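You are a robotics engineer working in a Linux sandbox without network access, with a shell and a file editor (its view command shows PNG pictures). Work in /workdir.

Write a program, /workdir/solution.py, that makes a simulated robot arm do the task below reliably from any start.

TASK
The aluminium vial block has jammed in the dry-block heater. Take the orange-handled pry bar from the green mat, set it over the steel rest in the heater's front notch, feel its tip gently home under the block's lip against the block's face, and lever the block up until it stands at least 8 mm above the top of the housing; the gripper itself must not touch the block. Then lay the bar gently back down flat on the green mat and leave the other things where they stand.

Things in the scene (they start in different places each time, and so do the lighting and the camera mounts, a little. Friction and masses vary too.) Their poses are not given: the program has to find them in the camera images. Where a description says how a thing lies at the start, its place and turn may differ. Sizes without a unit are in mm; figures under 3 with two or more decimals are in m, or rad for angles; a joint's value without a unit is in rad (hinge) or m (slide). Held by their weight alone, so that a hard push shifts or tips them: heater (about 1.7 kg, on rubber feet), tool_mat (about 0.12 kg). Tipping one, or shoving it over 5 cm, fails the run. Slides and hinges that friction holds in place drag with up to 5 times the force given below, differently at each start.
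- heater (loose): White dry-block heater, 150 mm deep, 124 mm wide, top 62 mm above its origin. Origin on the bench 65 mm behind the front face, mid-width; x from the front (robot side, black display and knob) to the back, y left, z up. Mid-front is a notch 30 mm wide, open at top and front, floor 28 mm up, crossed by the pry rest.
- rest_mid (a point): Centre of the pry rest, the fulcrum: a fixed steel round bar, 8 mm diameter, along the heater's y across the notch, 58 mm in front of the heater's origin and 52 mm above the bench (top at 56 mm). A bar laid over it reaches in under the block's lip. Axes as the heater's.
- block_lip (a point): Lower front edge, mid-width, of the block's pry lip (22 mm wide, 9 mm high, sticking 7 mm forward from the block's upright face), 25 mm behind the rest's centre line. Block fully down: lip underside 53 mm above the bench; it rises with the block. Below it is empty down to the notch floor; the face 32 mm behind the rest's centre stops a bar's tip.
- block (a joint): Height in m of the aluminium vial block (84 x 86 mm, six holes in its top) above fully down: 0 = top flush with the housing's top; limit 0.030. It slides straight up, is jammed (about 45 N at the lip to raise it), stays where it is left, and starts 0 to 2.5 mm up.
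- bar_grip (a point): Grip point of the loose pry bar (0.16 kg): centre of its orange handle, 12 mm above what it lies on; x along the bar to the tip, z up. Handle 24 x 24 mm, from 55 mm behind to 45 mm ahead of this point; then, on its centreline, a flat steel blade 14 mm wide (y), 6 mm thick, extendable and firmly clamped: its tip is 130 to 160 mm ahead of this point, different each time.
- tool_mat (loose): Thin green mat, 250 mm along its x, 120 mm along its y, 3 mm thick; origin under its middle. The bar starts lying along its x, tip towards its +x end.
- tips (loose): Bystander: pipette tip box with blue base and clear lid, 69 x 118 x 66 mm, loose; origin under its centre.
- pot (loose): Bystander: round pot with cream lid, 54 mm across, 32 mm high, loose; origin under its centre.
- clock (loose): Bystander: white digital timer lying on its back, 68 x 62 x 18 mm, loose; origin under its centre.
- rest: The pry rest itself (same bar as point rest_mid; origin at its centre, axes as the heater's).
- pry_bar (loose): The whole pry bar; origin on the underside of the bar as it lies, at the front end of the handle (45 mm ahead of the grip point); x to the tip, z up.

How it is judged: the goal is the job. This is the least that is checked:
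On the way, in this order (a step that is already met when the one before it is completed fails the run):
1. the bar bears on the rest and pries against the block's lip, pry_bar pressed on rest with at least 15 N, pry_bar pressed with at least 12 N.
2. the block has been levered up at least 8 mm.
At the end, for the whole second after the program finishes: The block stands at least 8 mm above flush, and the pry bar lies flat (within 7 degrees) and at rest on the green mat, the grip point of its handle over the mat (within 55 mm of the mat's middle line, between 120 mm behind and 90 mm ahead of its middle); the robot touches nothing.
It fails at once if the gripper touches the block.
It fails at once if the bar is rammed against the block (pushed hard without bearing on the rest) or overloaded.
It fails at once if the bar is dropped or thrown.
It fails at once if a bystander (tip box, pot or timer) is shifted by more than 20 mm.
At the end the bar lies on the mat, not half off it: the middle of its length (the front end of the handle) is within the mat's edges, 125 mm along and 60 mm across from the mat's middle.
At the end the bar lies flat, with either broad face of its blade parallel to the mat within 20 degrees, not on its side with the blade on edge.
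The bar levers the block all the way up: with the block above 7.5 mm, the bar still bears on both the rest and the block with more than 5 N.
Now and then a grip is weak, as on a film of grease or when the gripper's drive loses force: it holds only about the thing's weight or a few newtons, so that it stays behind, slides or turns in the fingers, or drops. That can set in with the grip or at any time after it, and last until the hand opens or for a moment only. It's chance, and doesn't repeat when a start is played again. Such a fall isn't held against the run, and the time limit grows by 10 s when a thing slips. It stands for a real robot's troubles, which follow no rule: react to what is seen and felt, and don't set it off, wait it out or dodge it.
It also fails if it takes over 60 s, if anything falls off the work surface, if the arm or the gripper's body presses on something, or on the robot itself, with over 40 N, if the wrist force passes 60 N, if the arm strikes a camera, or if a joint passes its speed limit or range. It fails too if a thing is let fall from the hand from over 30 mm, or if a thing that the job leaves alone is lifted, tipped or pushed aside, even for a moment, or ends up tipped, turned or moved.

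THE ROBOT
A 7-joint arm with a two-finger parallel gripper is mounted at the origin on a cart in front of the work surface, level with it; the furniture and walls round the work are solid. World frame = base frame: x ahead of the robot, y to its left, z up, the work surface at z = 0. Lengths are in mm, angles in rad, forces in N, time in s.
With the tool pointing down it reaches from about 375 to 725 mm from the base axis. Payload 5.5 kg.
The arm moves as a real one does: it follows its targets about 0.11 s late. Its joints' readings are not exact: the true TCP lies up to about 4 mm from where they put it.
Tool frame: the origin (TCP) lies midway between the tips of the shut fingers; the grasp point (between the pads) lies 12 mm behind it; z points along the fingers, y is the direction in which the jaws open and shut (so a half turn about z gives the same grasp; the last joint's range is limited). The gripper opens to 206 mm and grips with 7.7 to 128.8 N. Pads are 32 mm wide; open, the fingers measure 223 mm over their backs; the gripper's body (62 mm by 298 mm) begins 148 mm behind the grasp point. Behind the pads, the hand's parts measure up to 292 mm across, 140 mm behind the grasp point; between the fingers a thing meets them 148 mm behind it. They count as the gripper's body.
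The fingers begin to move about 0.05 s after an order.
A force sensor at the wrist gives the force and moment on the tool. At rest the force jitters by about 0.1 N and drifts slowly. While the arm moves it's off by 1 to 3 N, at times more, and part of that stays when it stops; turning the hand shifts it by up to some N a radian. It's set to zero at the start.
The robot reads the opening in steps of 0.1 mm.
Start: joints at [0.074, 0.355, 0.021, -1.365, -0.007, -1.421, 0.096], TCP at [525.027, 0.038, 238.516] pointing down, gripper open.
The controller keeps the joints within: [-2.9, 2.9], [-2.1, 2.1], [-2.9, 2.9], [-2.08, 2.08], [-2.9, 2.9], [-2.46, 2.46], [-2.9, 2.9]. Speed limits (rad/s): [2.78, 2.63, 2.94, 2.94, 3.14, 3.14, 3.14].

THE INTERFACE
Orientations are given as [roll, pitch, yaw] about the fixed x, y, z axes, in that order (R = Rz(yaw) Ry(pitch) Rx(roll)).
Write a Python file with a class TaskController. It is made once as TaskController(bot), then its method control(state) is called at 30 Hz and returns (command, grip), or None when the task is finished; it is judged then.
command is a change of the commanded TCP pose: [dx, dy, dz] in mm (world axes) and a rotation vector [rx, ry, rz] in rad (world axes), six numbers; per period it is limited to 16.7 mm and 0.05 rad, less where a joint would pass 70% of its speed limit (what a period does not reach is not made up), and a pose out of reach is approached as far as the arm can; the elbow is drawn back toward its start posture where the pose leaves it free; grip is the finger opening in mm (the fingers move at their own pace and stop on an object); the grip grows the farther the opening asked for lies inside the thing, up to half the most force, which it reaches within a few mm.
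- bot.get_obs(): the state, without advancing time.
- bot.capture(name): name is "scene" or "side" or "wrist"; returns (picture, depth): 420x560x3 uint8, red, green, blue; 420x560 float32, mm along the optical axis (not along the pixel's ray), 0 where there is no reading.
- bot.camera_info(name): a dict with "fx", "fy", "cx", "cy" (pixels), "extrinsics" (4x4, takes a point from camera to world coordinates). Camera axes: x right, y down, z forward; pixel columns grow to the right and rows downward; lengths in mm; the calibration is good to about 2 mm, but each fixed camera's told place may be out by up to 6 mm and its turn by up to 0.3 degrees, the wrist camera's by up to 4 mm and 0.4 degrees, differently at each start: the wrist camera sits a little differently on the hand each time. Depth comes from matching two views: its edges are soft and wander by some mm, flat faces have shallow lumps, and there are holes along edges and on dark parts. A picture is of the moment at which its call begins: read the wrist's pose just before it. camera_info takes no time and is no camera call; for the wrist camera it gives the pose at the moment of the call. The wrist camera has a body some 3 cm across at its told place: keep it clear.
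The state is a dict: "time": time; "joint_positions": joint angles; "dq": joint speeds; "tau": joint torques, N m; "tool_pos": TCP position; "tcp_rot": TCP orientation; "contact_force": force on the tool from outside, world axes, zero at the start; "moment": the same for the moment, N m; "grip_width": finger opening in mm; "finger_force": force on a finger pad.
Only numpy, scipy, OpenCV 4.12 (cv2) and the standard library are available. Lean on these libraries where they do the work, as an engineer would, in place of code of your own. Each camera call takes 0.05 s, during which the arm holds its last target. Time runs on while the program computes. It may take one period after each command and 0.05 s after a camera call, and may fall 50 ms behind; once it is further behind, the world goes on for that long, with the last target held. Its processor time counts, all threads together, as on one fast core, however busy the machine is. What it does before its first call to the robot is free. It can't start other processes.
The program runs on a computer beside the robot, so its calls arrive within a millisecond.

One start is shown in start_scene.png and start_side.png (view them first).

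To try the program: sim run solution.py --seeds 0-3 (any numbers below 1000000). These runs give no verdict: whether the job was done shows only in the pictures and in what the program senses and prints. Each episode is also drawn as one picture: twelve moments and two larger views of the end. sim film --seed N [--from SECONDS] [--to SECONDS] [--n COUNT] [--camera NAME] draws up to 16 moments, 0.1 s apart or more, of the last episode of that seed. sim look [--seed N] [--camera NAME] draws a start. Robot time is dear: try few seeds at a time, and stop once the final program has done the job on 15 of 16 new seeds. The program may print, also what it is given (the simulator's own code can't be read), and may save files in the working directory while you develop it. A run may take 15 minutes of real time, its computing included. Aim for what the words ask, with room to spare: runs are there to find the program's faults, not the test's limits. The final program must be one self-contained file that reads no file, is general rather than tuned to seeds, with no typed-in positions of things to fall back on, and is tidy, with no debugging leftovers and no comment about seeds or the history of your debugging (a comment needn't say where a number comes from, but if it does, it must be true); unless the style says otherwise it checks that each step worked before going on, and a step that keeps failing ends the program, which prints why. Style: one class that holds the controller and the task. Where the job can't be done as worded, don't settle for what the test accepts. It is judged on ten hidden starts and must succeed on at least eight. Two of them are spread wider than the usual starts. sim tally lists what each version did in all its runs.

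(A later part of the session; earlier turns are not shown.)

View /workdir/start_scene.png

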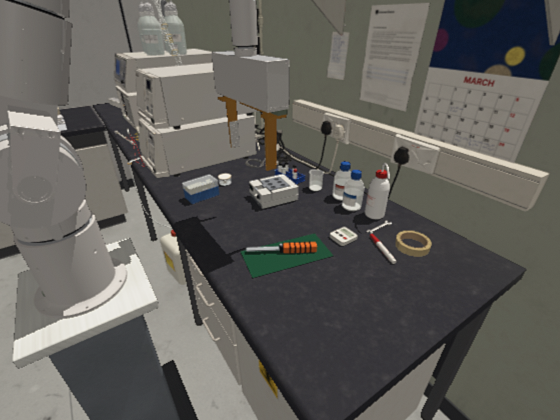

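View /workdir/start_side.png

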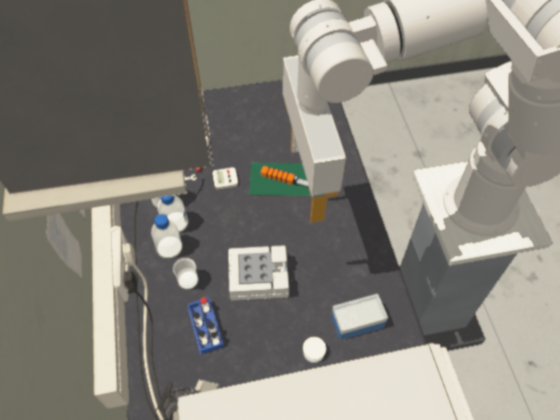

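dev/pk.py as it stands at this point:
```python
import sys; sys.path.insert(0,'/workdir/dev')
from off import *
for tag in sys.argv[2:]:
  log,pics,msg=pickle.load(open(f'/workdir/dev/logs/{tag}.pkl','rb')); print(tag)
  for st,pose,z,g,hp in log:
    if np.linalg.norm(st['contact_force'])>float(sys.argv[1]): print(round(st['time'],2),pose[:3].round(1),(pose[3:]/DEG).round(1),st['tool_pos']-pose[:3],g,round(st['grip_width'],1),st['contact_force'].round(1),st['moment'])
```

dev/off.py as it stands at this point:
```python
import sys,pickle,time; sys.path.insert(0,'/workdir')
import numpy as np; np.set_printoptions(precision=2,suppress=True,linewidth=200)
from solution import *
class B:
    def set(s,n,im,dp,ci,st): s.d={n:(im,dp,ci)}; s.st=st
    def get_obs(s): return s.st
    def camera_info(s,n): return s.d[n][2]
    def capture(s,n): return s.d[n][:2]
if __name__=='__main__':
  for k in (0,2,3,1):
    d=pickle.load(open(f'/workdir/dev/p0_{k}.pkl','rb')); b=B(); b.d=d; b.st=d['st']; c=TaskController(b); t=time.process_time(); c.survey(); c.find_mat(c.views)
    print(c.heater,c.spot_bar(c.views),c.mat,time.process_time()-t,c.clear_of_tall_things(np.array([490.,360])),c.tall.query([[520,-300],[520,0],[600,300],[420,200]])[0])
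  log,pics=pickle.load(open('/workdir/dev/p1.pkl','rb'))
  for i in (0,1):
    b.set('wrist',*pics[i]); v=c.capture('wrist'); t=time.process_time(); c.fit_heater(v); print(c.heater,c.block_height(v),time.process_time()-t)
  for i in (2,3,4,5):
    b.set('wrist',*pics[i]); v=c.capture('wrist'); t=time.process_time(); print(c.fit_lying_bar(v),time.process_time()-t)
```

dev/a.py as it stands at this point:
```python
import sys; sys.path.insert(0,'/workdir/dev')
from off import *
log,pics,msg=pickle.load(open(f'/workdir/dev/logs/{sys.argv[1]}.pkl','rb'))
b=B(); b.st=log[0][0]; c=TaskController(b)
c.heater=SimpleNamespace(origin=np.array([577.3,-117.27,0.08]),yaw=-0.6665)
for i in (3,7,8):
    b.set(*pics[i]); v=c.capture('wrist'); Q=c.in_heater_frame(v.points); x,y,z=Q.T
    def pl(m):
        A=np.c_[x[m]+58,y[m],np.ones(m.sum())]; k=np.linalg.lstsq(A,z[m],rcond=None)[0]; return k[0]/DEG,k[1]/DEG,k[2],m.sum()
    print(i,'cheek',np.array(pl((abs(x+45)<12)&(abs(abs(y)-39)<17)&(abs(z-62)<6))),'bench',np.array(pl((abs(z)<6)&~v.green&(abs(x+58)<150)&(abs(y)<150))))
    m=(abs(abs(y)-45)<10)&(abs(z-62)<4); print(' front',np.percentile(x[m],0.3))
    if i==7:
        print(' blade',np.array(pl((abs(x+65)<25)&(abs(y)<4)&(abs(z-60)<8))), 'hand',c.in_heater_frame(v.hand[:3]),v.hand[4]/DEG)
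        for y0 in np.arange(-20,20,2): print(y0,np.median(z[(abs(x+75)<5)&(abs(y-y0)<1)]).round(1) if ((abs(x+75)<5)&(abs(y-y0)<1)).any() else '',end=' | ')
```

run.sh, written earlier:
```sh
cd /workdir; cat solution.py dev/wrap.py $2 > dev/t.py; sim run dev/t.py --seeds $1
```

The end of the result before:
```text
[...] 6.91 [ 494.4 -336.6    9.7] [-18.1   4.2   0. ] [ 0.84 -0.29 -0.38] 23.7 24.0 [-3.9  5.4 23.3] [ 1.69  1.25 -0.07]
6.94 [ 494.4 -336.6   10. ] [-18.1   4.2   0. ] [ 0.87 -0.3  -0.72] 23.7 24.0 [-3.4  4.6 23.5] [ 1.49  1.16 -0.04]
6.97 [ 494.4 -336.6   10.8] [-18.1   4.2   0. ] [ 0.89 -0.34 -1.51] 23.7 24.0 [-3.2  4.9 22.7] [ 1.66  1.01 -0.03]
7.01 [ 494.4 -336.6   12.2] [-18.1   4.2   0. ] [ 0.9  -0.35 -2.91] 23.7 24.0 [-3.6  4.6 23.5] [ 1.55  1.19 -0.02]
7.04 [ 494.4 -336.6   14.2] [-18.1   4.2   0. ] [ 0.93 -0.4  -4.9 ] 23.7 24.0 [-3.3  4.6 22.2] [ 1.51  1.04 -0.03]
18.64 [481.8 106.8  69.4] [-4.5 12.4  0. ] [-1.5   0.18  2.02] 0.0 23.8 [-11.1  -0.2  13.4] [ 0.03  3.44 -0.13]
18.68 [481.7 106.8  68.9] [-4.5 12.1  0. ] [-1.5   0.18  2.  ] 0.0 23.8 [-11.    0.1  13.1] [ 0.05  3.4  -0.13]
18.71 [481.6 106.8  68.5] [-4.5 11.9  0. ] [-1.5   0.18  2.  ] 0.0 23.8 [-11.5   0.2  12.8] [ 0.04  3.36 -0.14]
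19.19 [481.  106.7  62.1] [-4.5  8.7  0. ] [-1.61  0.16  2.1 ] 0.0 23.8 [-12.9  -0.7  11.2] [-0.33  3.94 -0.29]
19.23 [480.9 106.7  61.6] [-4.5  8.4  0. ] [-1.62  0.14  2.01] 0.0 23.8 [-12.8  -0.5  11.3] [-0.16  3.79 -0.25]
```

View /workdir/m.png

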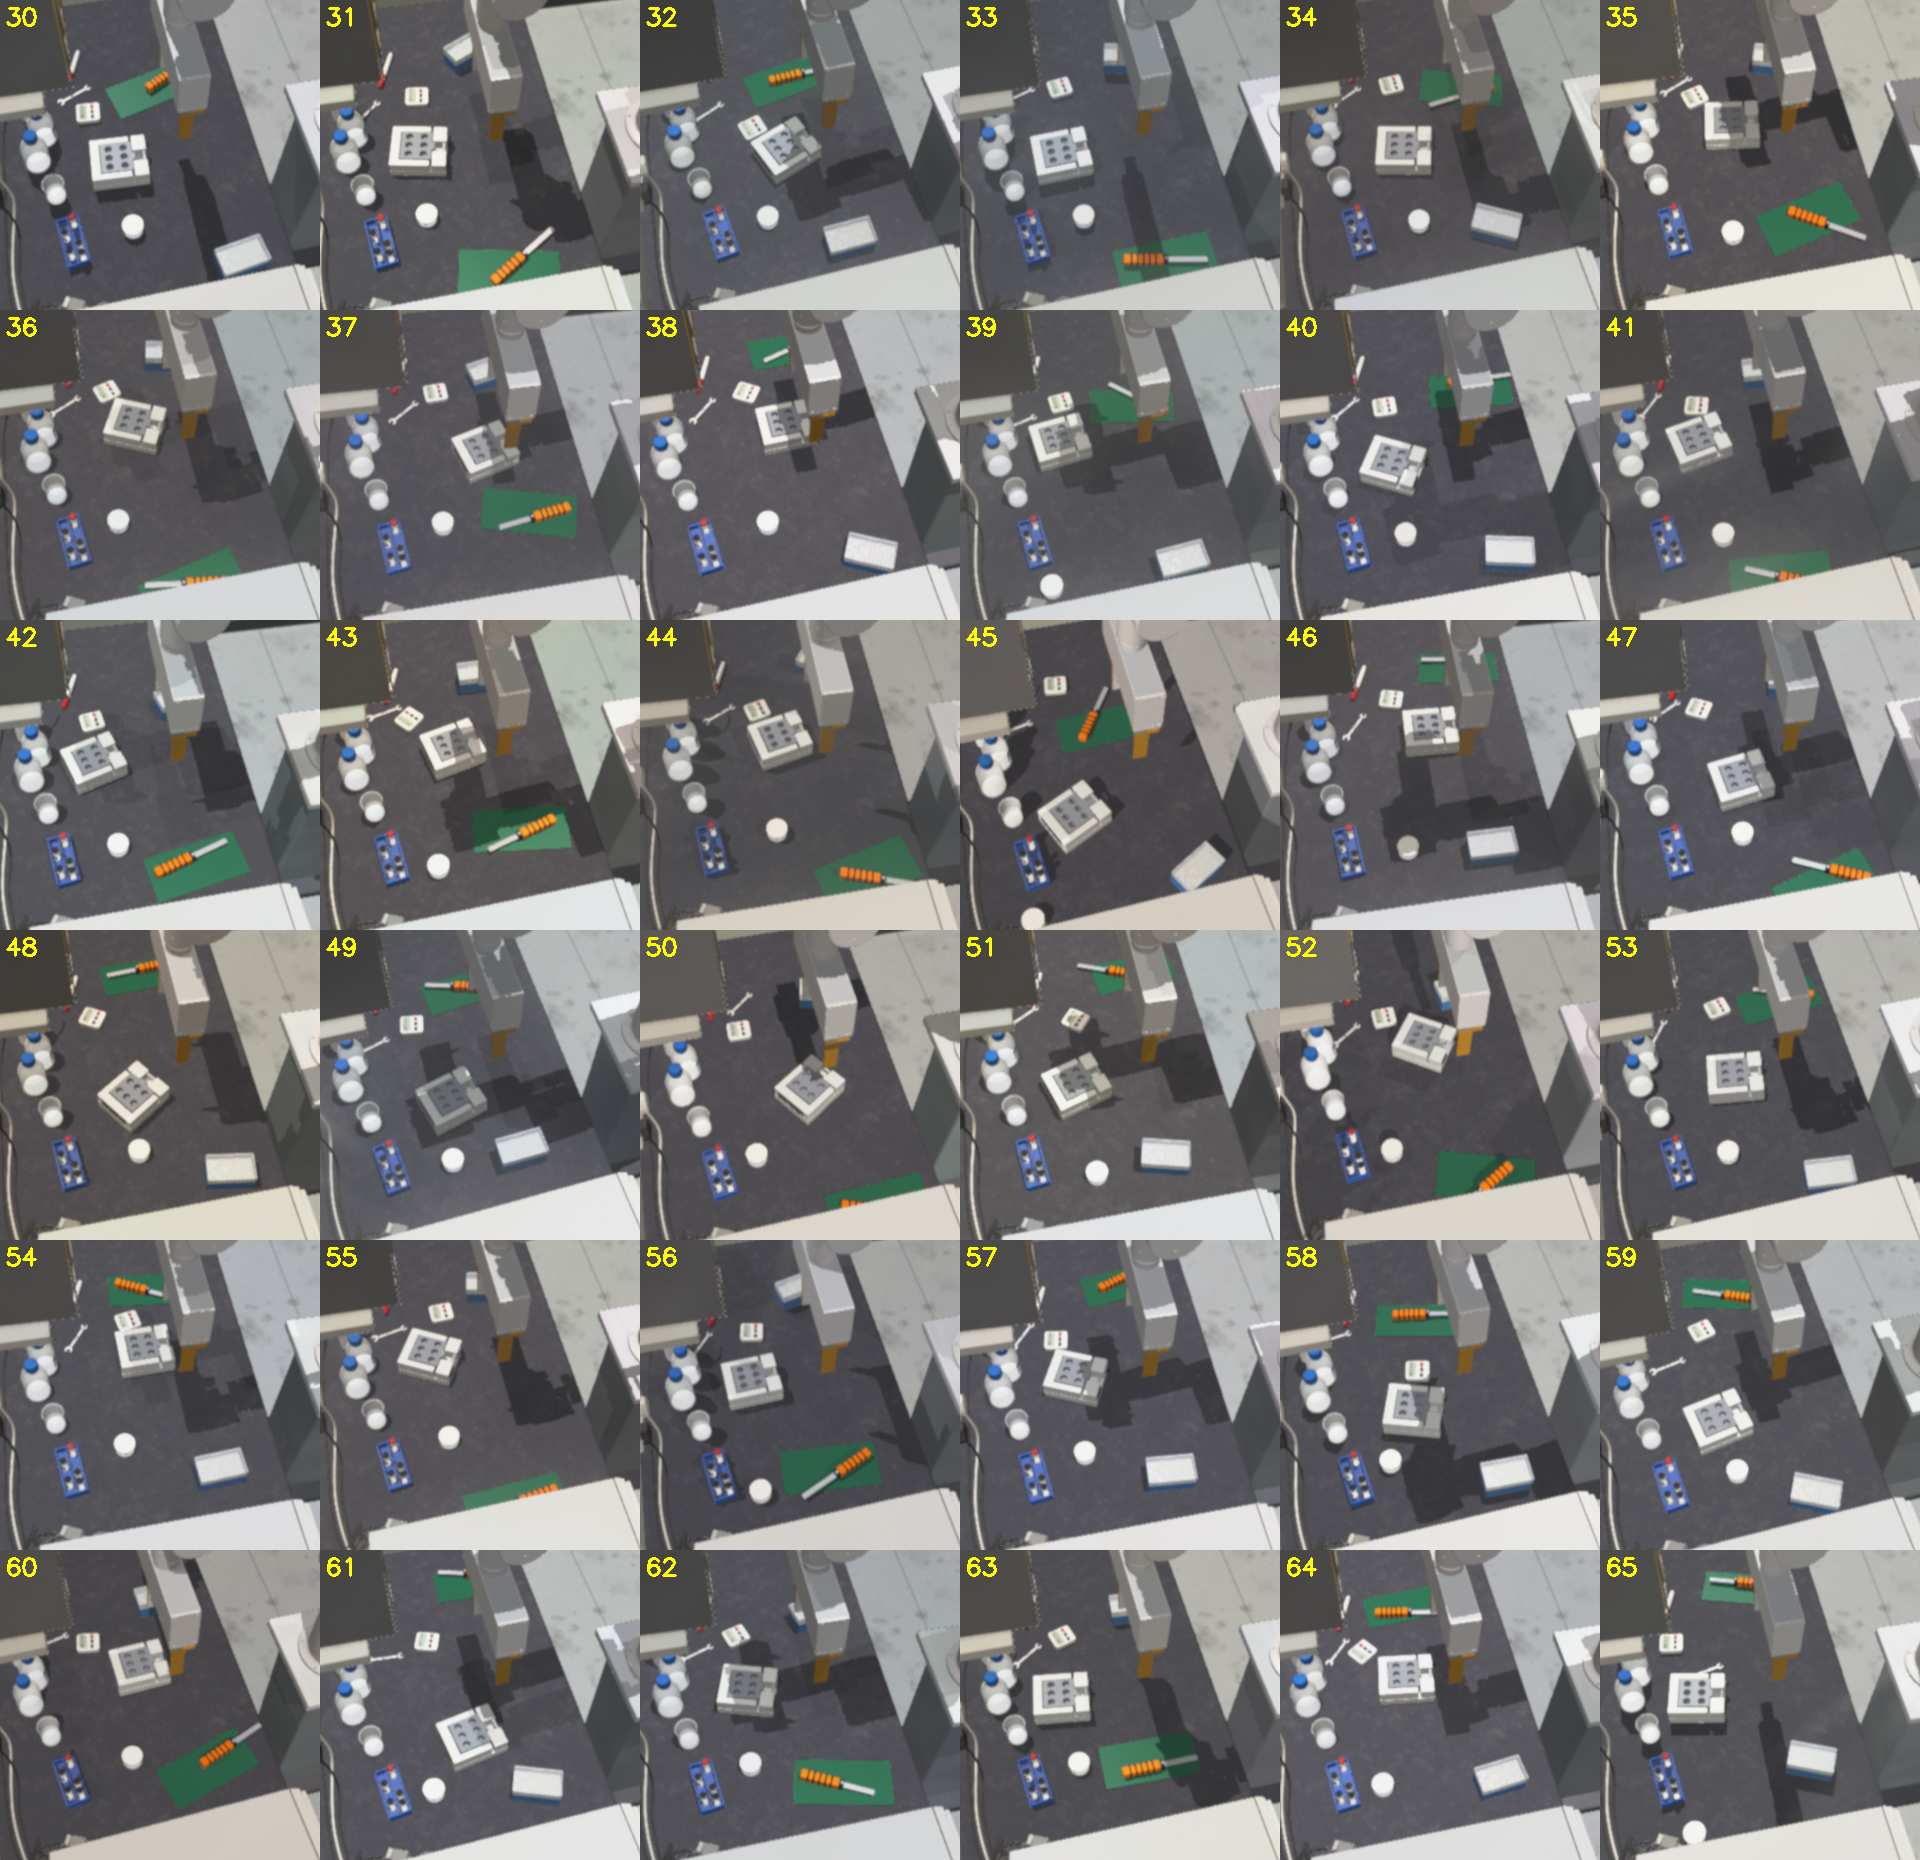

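```bash
cd /workdir; rm dev/logs/*; bash dev/run.sh 50,55,36,45,52,65,37 dev/tilt.py
```

```text
seed 50: ran (7.45 s, 0.2 s of it while the program computed)
  peaks (forces smoothed over 0.04 s; joint_speed as a share of its limit): {'wrist_N': 32.82, 'joint_speed': 0.44}
  printed:
      1.7 s  heater at (544.0, 33.2), turned 33.6 degrees; block 1.2 mm up
      4.1 s  gripping the bar; reach to spare 25 mm
      5.8 s  off target by [-1.71 -5.64 -1.51 -0.   -0.    0.01]
      6.2 s  giving up: the hand ran into something
    log 22632_547
seed 55: stopped at 28.88 s: the arm or the gripper's body pressed on something with over 40 N (gripper body/arm wrist3 on detector_upper_c0) (28.88 s, 0.23 s of it while the program computed)
  peaks (forces smoothed over 0.04 s; joint_speed as a share of its limit): {'wrist_N': 43.66, 'joint_speed': 0.31}
  printed:
      1.7 s  heater at (674.7, -71.0), turned -29.2 degrees; block 1.8 mm up
      4.6 s  gripping the bar; reach to spare 25 mm
     15.9 s  tip home, +0.4 mm from where it was expected
     22.2 s  levered with up to 1.60 N m
          tilts [-0.4 -0.2 -0.6 -0.2 -0.7 -0.8 -0.8 -0.8 -0.7]
     26.0 s  heater at (674.8, -71.2), turned -29.2 degrees; block 12.4 mm up
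seed 36: ran (34.06 s, 0.24 s of it while the program computed)
  peaks (forces smoothed over 0.04 s; joint_speed as a share of its limit): {'wrist_N': 40.73, 'joint_speed': 0.34}
  printed:
      1.7 s  heater at (609.8, -80.0), turned -25.4 degrees; block 0.2 mm up
     10.1 s  gripping the bar; reach to spare 25 mm
     20.8 s  tip home, -3.5 mm from where it was expected
     27.1 s  levered with up to 1.49 N m
          tilts [-0.1 -0.6 -0.  -0.3 -0.2 -0.2  0.1 -0.2 -0. ]
     31.0 s  heater at (609.3, -80.3), turned -25.6 degrees; block 11.8 mm up
     34.0 s  giving up: the hand ran into something
    log 22668_553
seed 45: ran (33.47 s, 0.38 s of it while the program computed)
  peaks (forces smoothed over 0.04 s; joint_speed as a share of its limit): {'wrist_N': 13.38, 'joint_speed': 0.42}
  printed:
      1.7 s  heater at (684.8, 118.0), turned 25.4 degrees; block 0.3 mm up
      4.5 s  gripping the bar; reach to spare 25 mm
     16.3 s  tip home, -0.6 mm from where it was expected
     22.0 s  levered with up to 1.15 N m
          tilts [-0.   0.1  0.4 -0.2  0.3 -0.  -0.1  0.4]
     25.6 s  heater at (685.3, 119.1), turned 25.4 degrees; block 11.2 mm up
          release ff 11.0 fz [-1.15 -1.27 -1.36 -0.85  8.83] v 5.5 h -0.4
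     32.0 s  done: block 11.2 mm up, bar flat on the mat
    log 22655_552
seed 52: ran (32.41 s, 0.34 s of it while the program computed)
  peaks (forces smoothed over 0.04 s; joint_speed as a share of its limit): {'wrist_N': 11.61, 'joint_speed': 0.34}
  printed:
      1.7 s  heater at (572.8, -71.9), turned -33.5 degrees; block 0.6 mm up
      3.7 s  gripping the bar; reach to spare 25 mm
     14.1 s  tip home, -2.6 mm from where it was expected
     20.1 s  levered with up to 1.30 N m
          tilts [-0.8 -0.5 -0.5 -1.2  0.   0.   0.  -0.5]
     23.9 s  heater at (573.2, -73.6), turned -33.2 degrees; block 11.1 mm up
          release ff 24.9 fz [-1.11 -1.19 -1.33 -0.5   5.68] v 3.9 h 1.1
     30.9 s  done: block 11.1 mm up, bar flat on the mat
    log 22672_581
seed 65: ran (43.47 s, 0.47 s of it while the program computed)
  peaks (forces smoothed over 0.04 s; joint_speed as a share of its limit): {'wrist_N': 15.18, 'joint_speed': 0.34}
  printed:
      1.7 s  heater at (708.2, 9.2), turned -10.3 degrees; block 2.2 mm up
      3.9 s  gripping the bar; reach to spare 20 mm
      8.3 s  weak grip (64 N): the bar turned 4 degrees and slid 4 mm
          release ff 9.6 fz [-2.35 -1.96 -2.   -1.87  2.4 ] v 7.0 h -0.1
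     14.4 s  gripping the bar; reach to spare 20 mm
     25.8 s  tip home, +0.9 mm from where it was expected
     31.5 s  levered with up to 1.51 N m
          tilts [-0.3 -1.1 -1.  -0.9 -1.1 -1.  -0.9 -0.7]
     35.0 s  heater at (710.4, 8.9), turned -10.4 degrees; block 11.5 mm up
          release ff 10.5 fz [0.83 0.49 0.74 0.67 1.11] v 4.8 h 0.0
     42.0 s  done: block 11.5 mm up, bar flat on the mat
    log 22693_589
seed 37: ran (31.23 s, 0.33 s of it while the program computed)
  peaks (forces smoothed over 0.04 s; joint_speed as a share of its limit): {'wrist_N': 12.59, 'joint_speed': 0.4}
  printed:
      1.7 s  heater at (546.3, -18.7), turned 16.3 degrees; block 0.3 mm up
      3.3 s  gripping the bar; reach to spare 25 mm
     14.0 s  tip home, -0.9 mm from where it was expected
     19.7 s  levered with up to 1.17 N m
          tilts [-0.6 -0.9 -0.9 -0.9 -0.6 -1.  -0.6 -0.2]
     23.4 s  heater at (545.7, -19.3), turned 15.8 degrees; block 11.1 mm up
          release ff 10.5 fz [-1.73 -1.7  -1.68  1.27  6.09] v 5.4 h -0.0
     29.7 s  done: block 11.1 mm up, bar flat on the mat
    log 22688_599
seed 36 drawn, picture: /workdir/pics/film_38_36.png
seed 37 drawn, picture: /workdir/pics/film_38_37.png
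seed 45 drawn, picture: /workdir/pics/film_38_45.png
seed 50 drawn, picture: /workdir/pics/film_38_50.png
seed 52 drawn, picture: /workdir/pics/film_38_52.png
seed 55 drawn, picture: /workdir/pics/film_38_55.png
seed 65 drawn, picture: /workdir/pics/film_38_65.png
7 run
```

```bash
cd /workdir; python3 dev/pk.py 7 22632_547 | head -30; python3 dev/pk.py 17 22668_553; cat > dev/a.py <<'E'
import sys; sys.path.insert(0,'/workdir/dev')
from off import *
for tag in ('22632_547','22668_553'):
  log,pics,msg=pickle.load(open(f'/workdir/dev/logs/{tag}.pkl','rb'))
  b=B(); b.st=log[0][0]; c=TaskController(b); b.d={p[0]:p[1:4] for p in pics[:3]}; c.survey()
  D=c.tall.data; m=(D[:,1]>400)&(D[:,0]<800); print([(int(x),int(D[m][D[m][:,0]==x][:,1].min())) for x in np.unique(D[m][:,0])[::2]])
  print(c.spot,[(p[0],round(p[4]['time'],1)) for p in pics])
  for p in pics[4:8]:
    if p[0]!='wrist': continue
    b.set(*p); v=c.capture('wrist'); P=v.points; print(v.hand, c.fit_loose_bar(v)); c.find_mat(c.overviews+[v]); print(c.mat)
    for z in range(20,300,40):
      m=(P[:,1]>440)&(P[:,2]>z)&(P[:,2]<z+40)&(v.local[:,1]*0==0)&(np.hypot(*v.local[:,:2].T)>120)
      if m.sum()>50: print('   ',z,np.percentile(P[m,1],[1,10,50]),np.percentile(P[m,0],[1,99]))
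  l=log[-1]; c.pose=l[1]; print('last',l[1],c.body_clearance(l[1]),(l[1][:3]+c.rotation(l[1]).apply(BODY_OUTLINE))[:,1].max(),l[0]['joint_positions'])
E
python3 dev/a.py
```

View /workdir/pics/film_38_50.png

View /workdir/pics/film_38_36.png

```text
22632_547
5.28 [497.4 383.4  50.1] [158.9  13.3 -15.8] [-2.44 -6.22  3.89] 50.0 50.0 [ 1.9 -8.8  2.7] [-0.96  0.37 -0.81]
5.32 [497.3 383.9  49.5] [158.9  13.4 -15.9] [-3.04 -6.1   2.49] 50.0 50.0 [  1.7 -13.2   2.6] [-1.21  0.38 -1.03]
5.35 [497.2 384.2  49.1] [159.   13.4 -16. ] [-3.36 -6.12  1.2 ] 50.0 50.0 [  1.6 -13.3   2.4] [-1.19  0.4  -0.93]
5.38 [497.1 384.4  48.9] [159.   13.5 -16. ] [-3.42 -6.    0.15] 50.0 50.0 [  1.  -17.3   3.9] [-1.24  0.39 -0.98]
5.42 [497.1 384.4  48.8] [159.   13.5 -16. ] [-3.21 -5.89 -0.57] 50.0 50.0 [ -0.5 -21.    5. ] [-1.41  0.5  -0.89]
5.45 [497.1 384.4  48.8] [159.   13.5 -16. ] [-2.8  -5.87 -0.95] 50.0 50.0 [ -3.8 -21.7   1.8] [-2.02  0.98 -0.28]
5.48 [497.1 384.4  48.8] [159.   13.5 -16. ] [-2.38 -5.92 -1.16] 50.0 50.0 [ -1.2 -18.3   3.7] [-1.53  0.66 -0.49]
5.52 [497.1 384.4  48.8] [159.   13.5 -16. ] [-2.09 -5.95 -1.33] 50.0 50.0 [  1.3 -16.8   2.5] [-1.46  0.45 -0.8 ]
5.55 [497.1 384.4  48.8] [159.   13.5 -16. ] [-2.03 -5.89 -1.5 ] 50.0 50.0 [  2.9 -13.5   1.2] [-1.43  0.39 -0.93]
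5.58 [497.1 384.4  48.8] [159.   13.5 -16. ] [-2.09 -5.84 -1.64] 50.0 50.0 [  3.5 -11.5  -0.8] [-1.58  0.46 -0.92]
5.62 [497.1 384.4  48.8] [159.   13.5 -16. ] [-2.14 -5.81 -1.7 ] 50.0 50.0 [  2.9 -10.8  -1.6] [-1.67  0.57 -0.77]
5.65 [497.1 384.4  48.8] [159.   13.5 -16. ] [-2.12 -5.78 -1.7 ] 50.0 50.0 [  1.5 -11.2  -2.5] [-1.9   0.73 -0.59]
5.68 [497.1 384.4  48.8] [159.   13.5 -16. ] [-2.05 -5.75 -1.67] 50.0 50.0 [  0.5 -11.7  -2.4] [-1.93  0.85 -0.4 ]
5.72 [497.1 384.4  48.8] [159.   13.5 -16. ] [-1.95 -5.74 -1.63] 50.0 50.0 [ -0.6 -11.5  -1.7] [-1.79  0.87 -0.25]
5.75 [497.1 384.4  48.8] [159.   13.5 -16. ] [-1.87 -5.71 -1.59] 50.0 50.0 [ -0.7 -11.5  -1.8] [-1.76  0.89 -0.23]
5.78 [497.1 384.4  48.8] [159.   13.5 -16. ] [-1.81 -5.68 -1.55] 50.0 50.0 [ -0.6 -11.7  -1.8] [-1.8   0.89 -0.23]
5.82 [497.1 384.4  48.8] [159.   13.5 -16. ] [-1.75 -5.67 -1.52] 50.0 50.0 [ -0.5 -11.9  -1.8] [-1.79  0.87 -0.26]
5.85 [497.1 384.4  48.8] [159.   13.5 -16. ] [-1.71 -5.64 -1.51] 50.0 50.0 [ -0.7 -12.1  -1.7] [-1.82  0.89 -0.26]
5.88 [495.4 378.9  47.3] [158.9  13.3 -15.5] [ 0.02 -0.07 -0.  ] 50.0 50.0 [ -0.6 -12.1  -2. ] [-1.86  0.89 -0.27]
5.92 [495.5 379.2  47.4] [158.9  13.3 -15.5] [-0.06 -0.36 -0.08] 50.0 50.0 [ -0.8 -12.5  -1.7] [-1.86  0.89 -0.28]
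5.95 [495.7 379.8  47.6] [158.9  13.4 -15.6] [-0.23 -0.96 -0.24] 50.0 50.0 [ -0.6 -13.1  -2. ] [-1.92  0.91 -0.29]
5.98 [496.  380.7  47.8] [158.9  13.4 -15.6] [-0.47 -1.8  -0.47] 50.0 50.0 [ -1.  -14.4  -1.6] [-2.    0.92 -0.31]
6.02 [496.3 381.6  48.1] [158.9  13.4 -15.7] [-0.76 -2.71 -0.75] 50.0 50.0 [ -1.7 -16.9  -0.8] [-2.08  0.94 -0.33]
6.05 [496.5 382.6  48.3] [158.9  13.4 -15.8] [-1.03 -3.62 -1.01] 50.0 50.0 [ -2.6 -19.8   0.4] [-2.16  0.96 -0.34]
6.08 [496.8 383.4  48.6] [159.   13.5 -15.9] [-1.28 -4.44 -1.25] 50.0 50.0 [ -3.8 -23.    1.7] [-2.23  0.97 -0.35]
6.12 [497.  384.   48.7] [159.   13.5 -16. ] [-1.41 -5.   -1.42] 50.0 50.0 [ -5.5 -28.2   1.8] [-2.65  1.12 -0.36]
6.15 [497.1 384.4  48.8] [159.   13.5 -16. ] [-1.41 -5.25 -1.51] 50.0 50.0 [ -5.6 -30.2   2. ] [-2.86  1.15 -0.42]
22668_553
23.88 [461.6  -9.5  84.2] [-25.4  19.3   0. ] [-2.17 -0.11  1.91] 0.0 23.9 [-11.3   2.4  13.1] [ 1.16  3.53 -0.15]
23.91 [461.4  -9.5  83.8] [-25.4  19.1   0. ] [-2.09 -0.05  1.98] 0.0 23.9 [-12.    2.4  13.5] [ 1.2   3.7  -0.16]
23.94 [461.3  -9.4  83.4] [-25.4  18.9   0. ] [-2.07 -0.03  1.97] 0.0 23.9 [-11.5   2.9  13.6] [ 1.22  3.63 -0.16]
23.98 [461.2  -9.4  83. ] [-25.4  18.6   0. ] [-2.09 -0.05  1.93] 0.0 23.9 [-10.9   3.   12.9] [ 1.22  3.42 -0.16]
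34.02 [504.9 343.6  48.7] [14.   8.1  0. ] [-0.81 -5.09 12.79] 0.0 23.9 [ -1.9 -42.9  10.1] [ 0.98 -0.05  0.5 ]
[(362, 510), (378, 502), (394, 502), (410, 502), (426, 502), (442, 502), (458, 502), (474, 494), (490, 494), (506, 502), (522, 502), (538, 502), (554, 502), (570, 502), (586, 502), (602, 502), (618, 502), (634, 502), (650, 502), (666, 502), (682, 502), (698, 518), (714, 518), (730, 518), (746, 518), (762, 502), (778, 510), (794, 510)]
(array([510.59, 378.74]), np.float64(2.7498002267321042)) [('scene', 0.0), ('side', 0.1), ('wrist', 0.1), ('wrist', 1.7), ('wrist', 4.1)]
[519.26 313.8  136.11   2.75   0.    -0.  ] namespace(grip=array([497.11, 384.44,  12.71]), pitch=np.float64(-0.009043040287108228), blade_points=np.int64(686), blade_y=np.float64(-0.12613757062474118), on_edge=np.False_, length=np.float64(135.33420290627257), yaw=np.float64(2.774380164855577))
namespace(centre=array([455., 385.]), yaw=np.float64(0.03490658503988659))
    20 [500.5  502.52 503.6 ] [409.14 697.95]
    60 [501.93 502.79 503.73] [419.45 668.9 ]
    100 [502.61 503.28 504.21] [428.64 567.27]
    140 [502.81 503.66 504.56] [436.45 462.36]
last [497.09 384.36  48.81   2.77   0.24  -0.28] 4.347197801895746 504.0338107864846 [ 0.82  0.46 -0.03 -1.93 -0.22 -0.42 -1.82]
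[(370, 518), (386, 510), (402, 510), (418, 502), (434, 502), (450, 502), (466, 502), (482, 502), (498, 502), (514, 502), (530, 502), (546, 502), (562, 502), (578, 502), (594, 502), (610, 502), (626, 502), (642, 502), (658, 502), (674, 502), (690, 510), (706, 518), (722, 518), (738, 518), (754, 502), (770, 510), (786, 510)]
(array([537.15, 384.19]), np.float64(2.792605000115566)) [('scene', 0.0), ('side', 0.1), ('wrist', 0.1), ('wrist', 1.7), ('wrist', 4.9), ('scene', 8.1), ('side', 8.1), ('wrist', 10.1), ('wrist', 20.8), ('wrist', 27.1), ('wrist', 31.0), ('wrist', 31.1), ('wrist', 33.3), ('wrist', 33.3)]
[538.53 320.55 136.06   2.79   0.    -0.  ] None
namespace(centre=array([555., 390.]), yaw=np.float64(0.24434609527920614))
    20 [500.88 503.19 504.44] [420.07 700.18]
    60 [502.67 503.52 504.45] [430.58 684.33]
    100 [503.22 503.86 504.66] [439.86 613.56]
    140 [503.12 503.85 504.74] [446.89 489.57]
[535.69 322.95 135.8   -0.32  -0.    -0.  ] namespace(grip=array([532.13, 381.48,  10.2 ]), pitch=np.float64(0.008428797336434313), blade_points=np.int64(657), blade_y=np.float64(0.47851984746464504), on_edge=np.False_, length=np.float64(141.82201116815466), yaw=np.float64(-0.1607701031532578))
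namespace(centre=array([555., 385.]), yaw=np.float64(0.24434609527920614))
    20 [499.91 500.85 501.87] [501.34 775.5 ]
    60 [499.9  500.75 501.67] [520.4  722.14]
    100 [499.87 500.79 501.75] [522.32 666.79]
    140 [494.11 500.88 501.87] [534.32 611.35]
last [504.85 343.6   48.7    0.24   0.14   0.  ] 1.8375983548731016 504.4504152437039 [ 0.51  0.74  0.23 -1.21 -0.1  -1.34  0.47]
```

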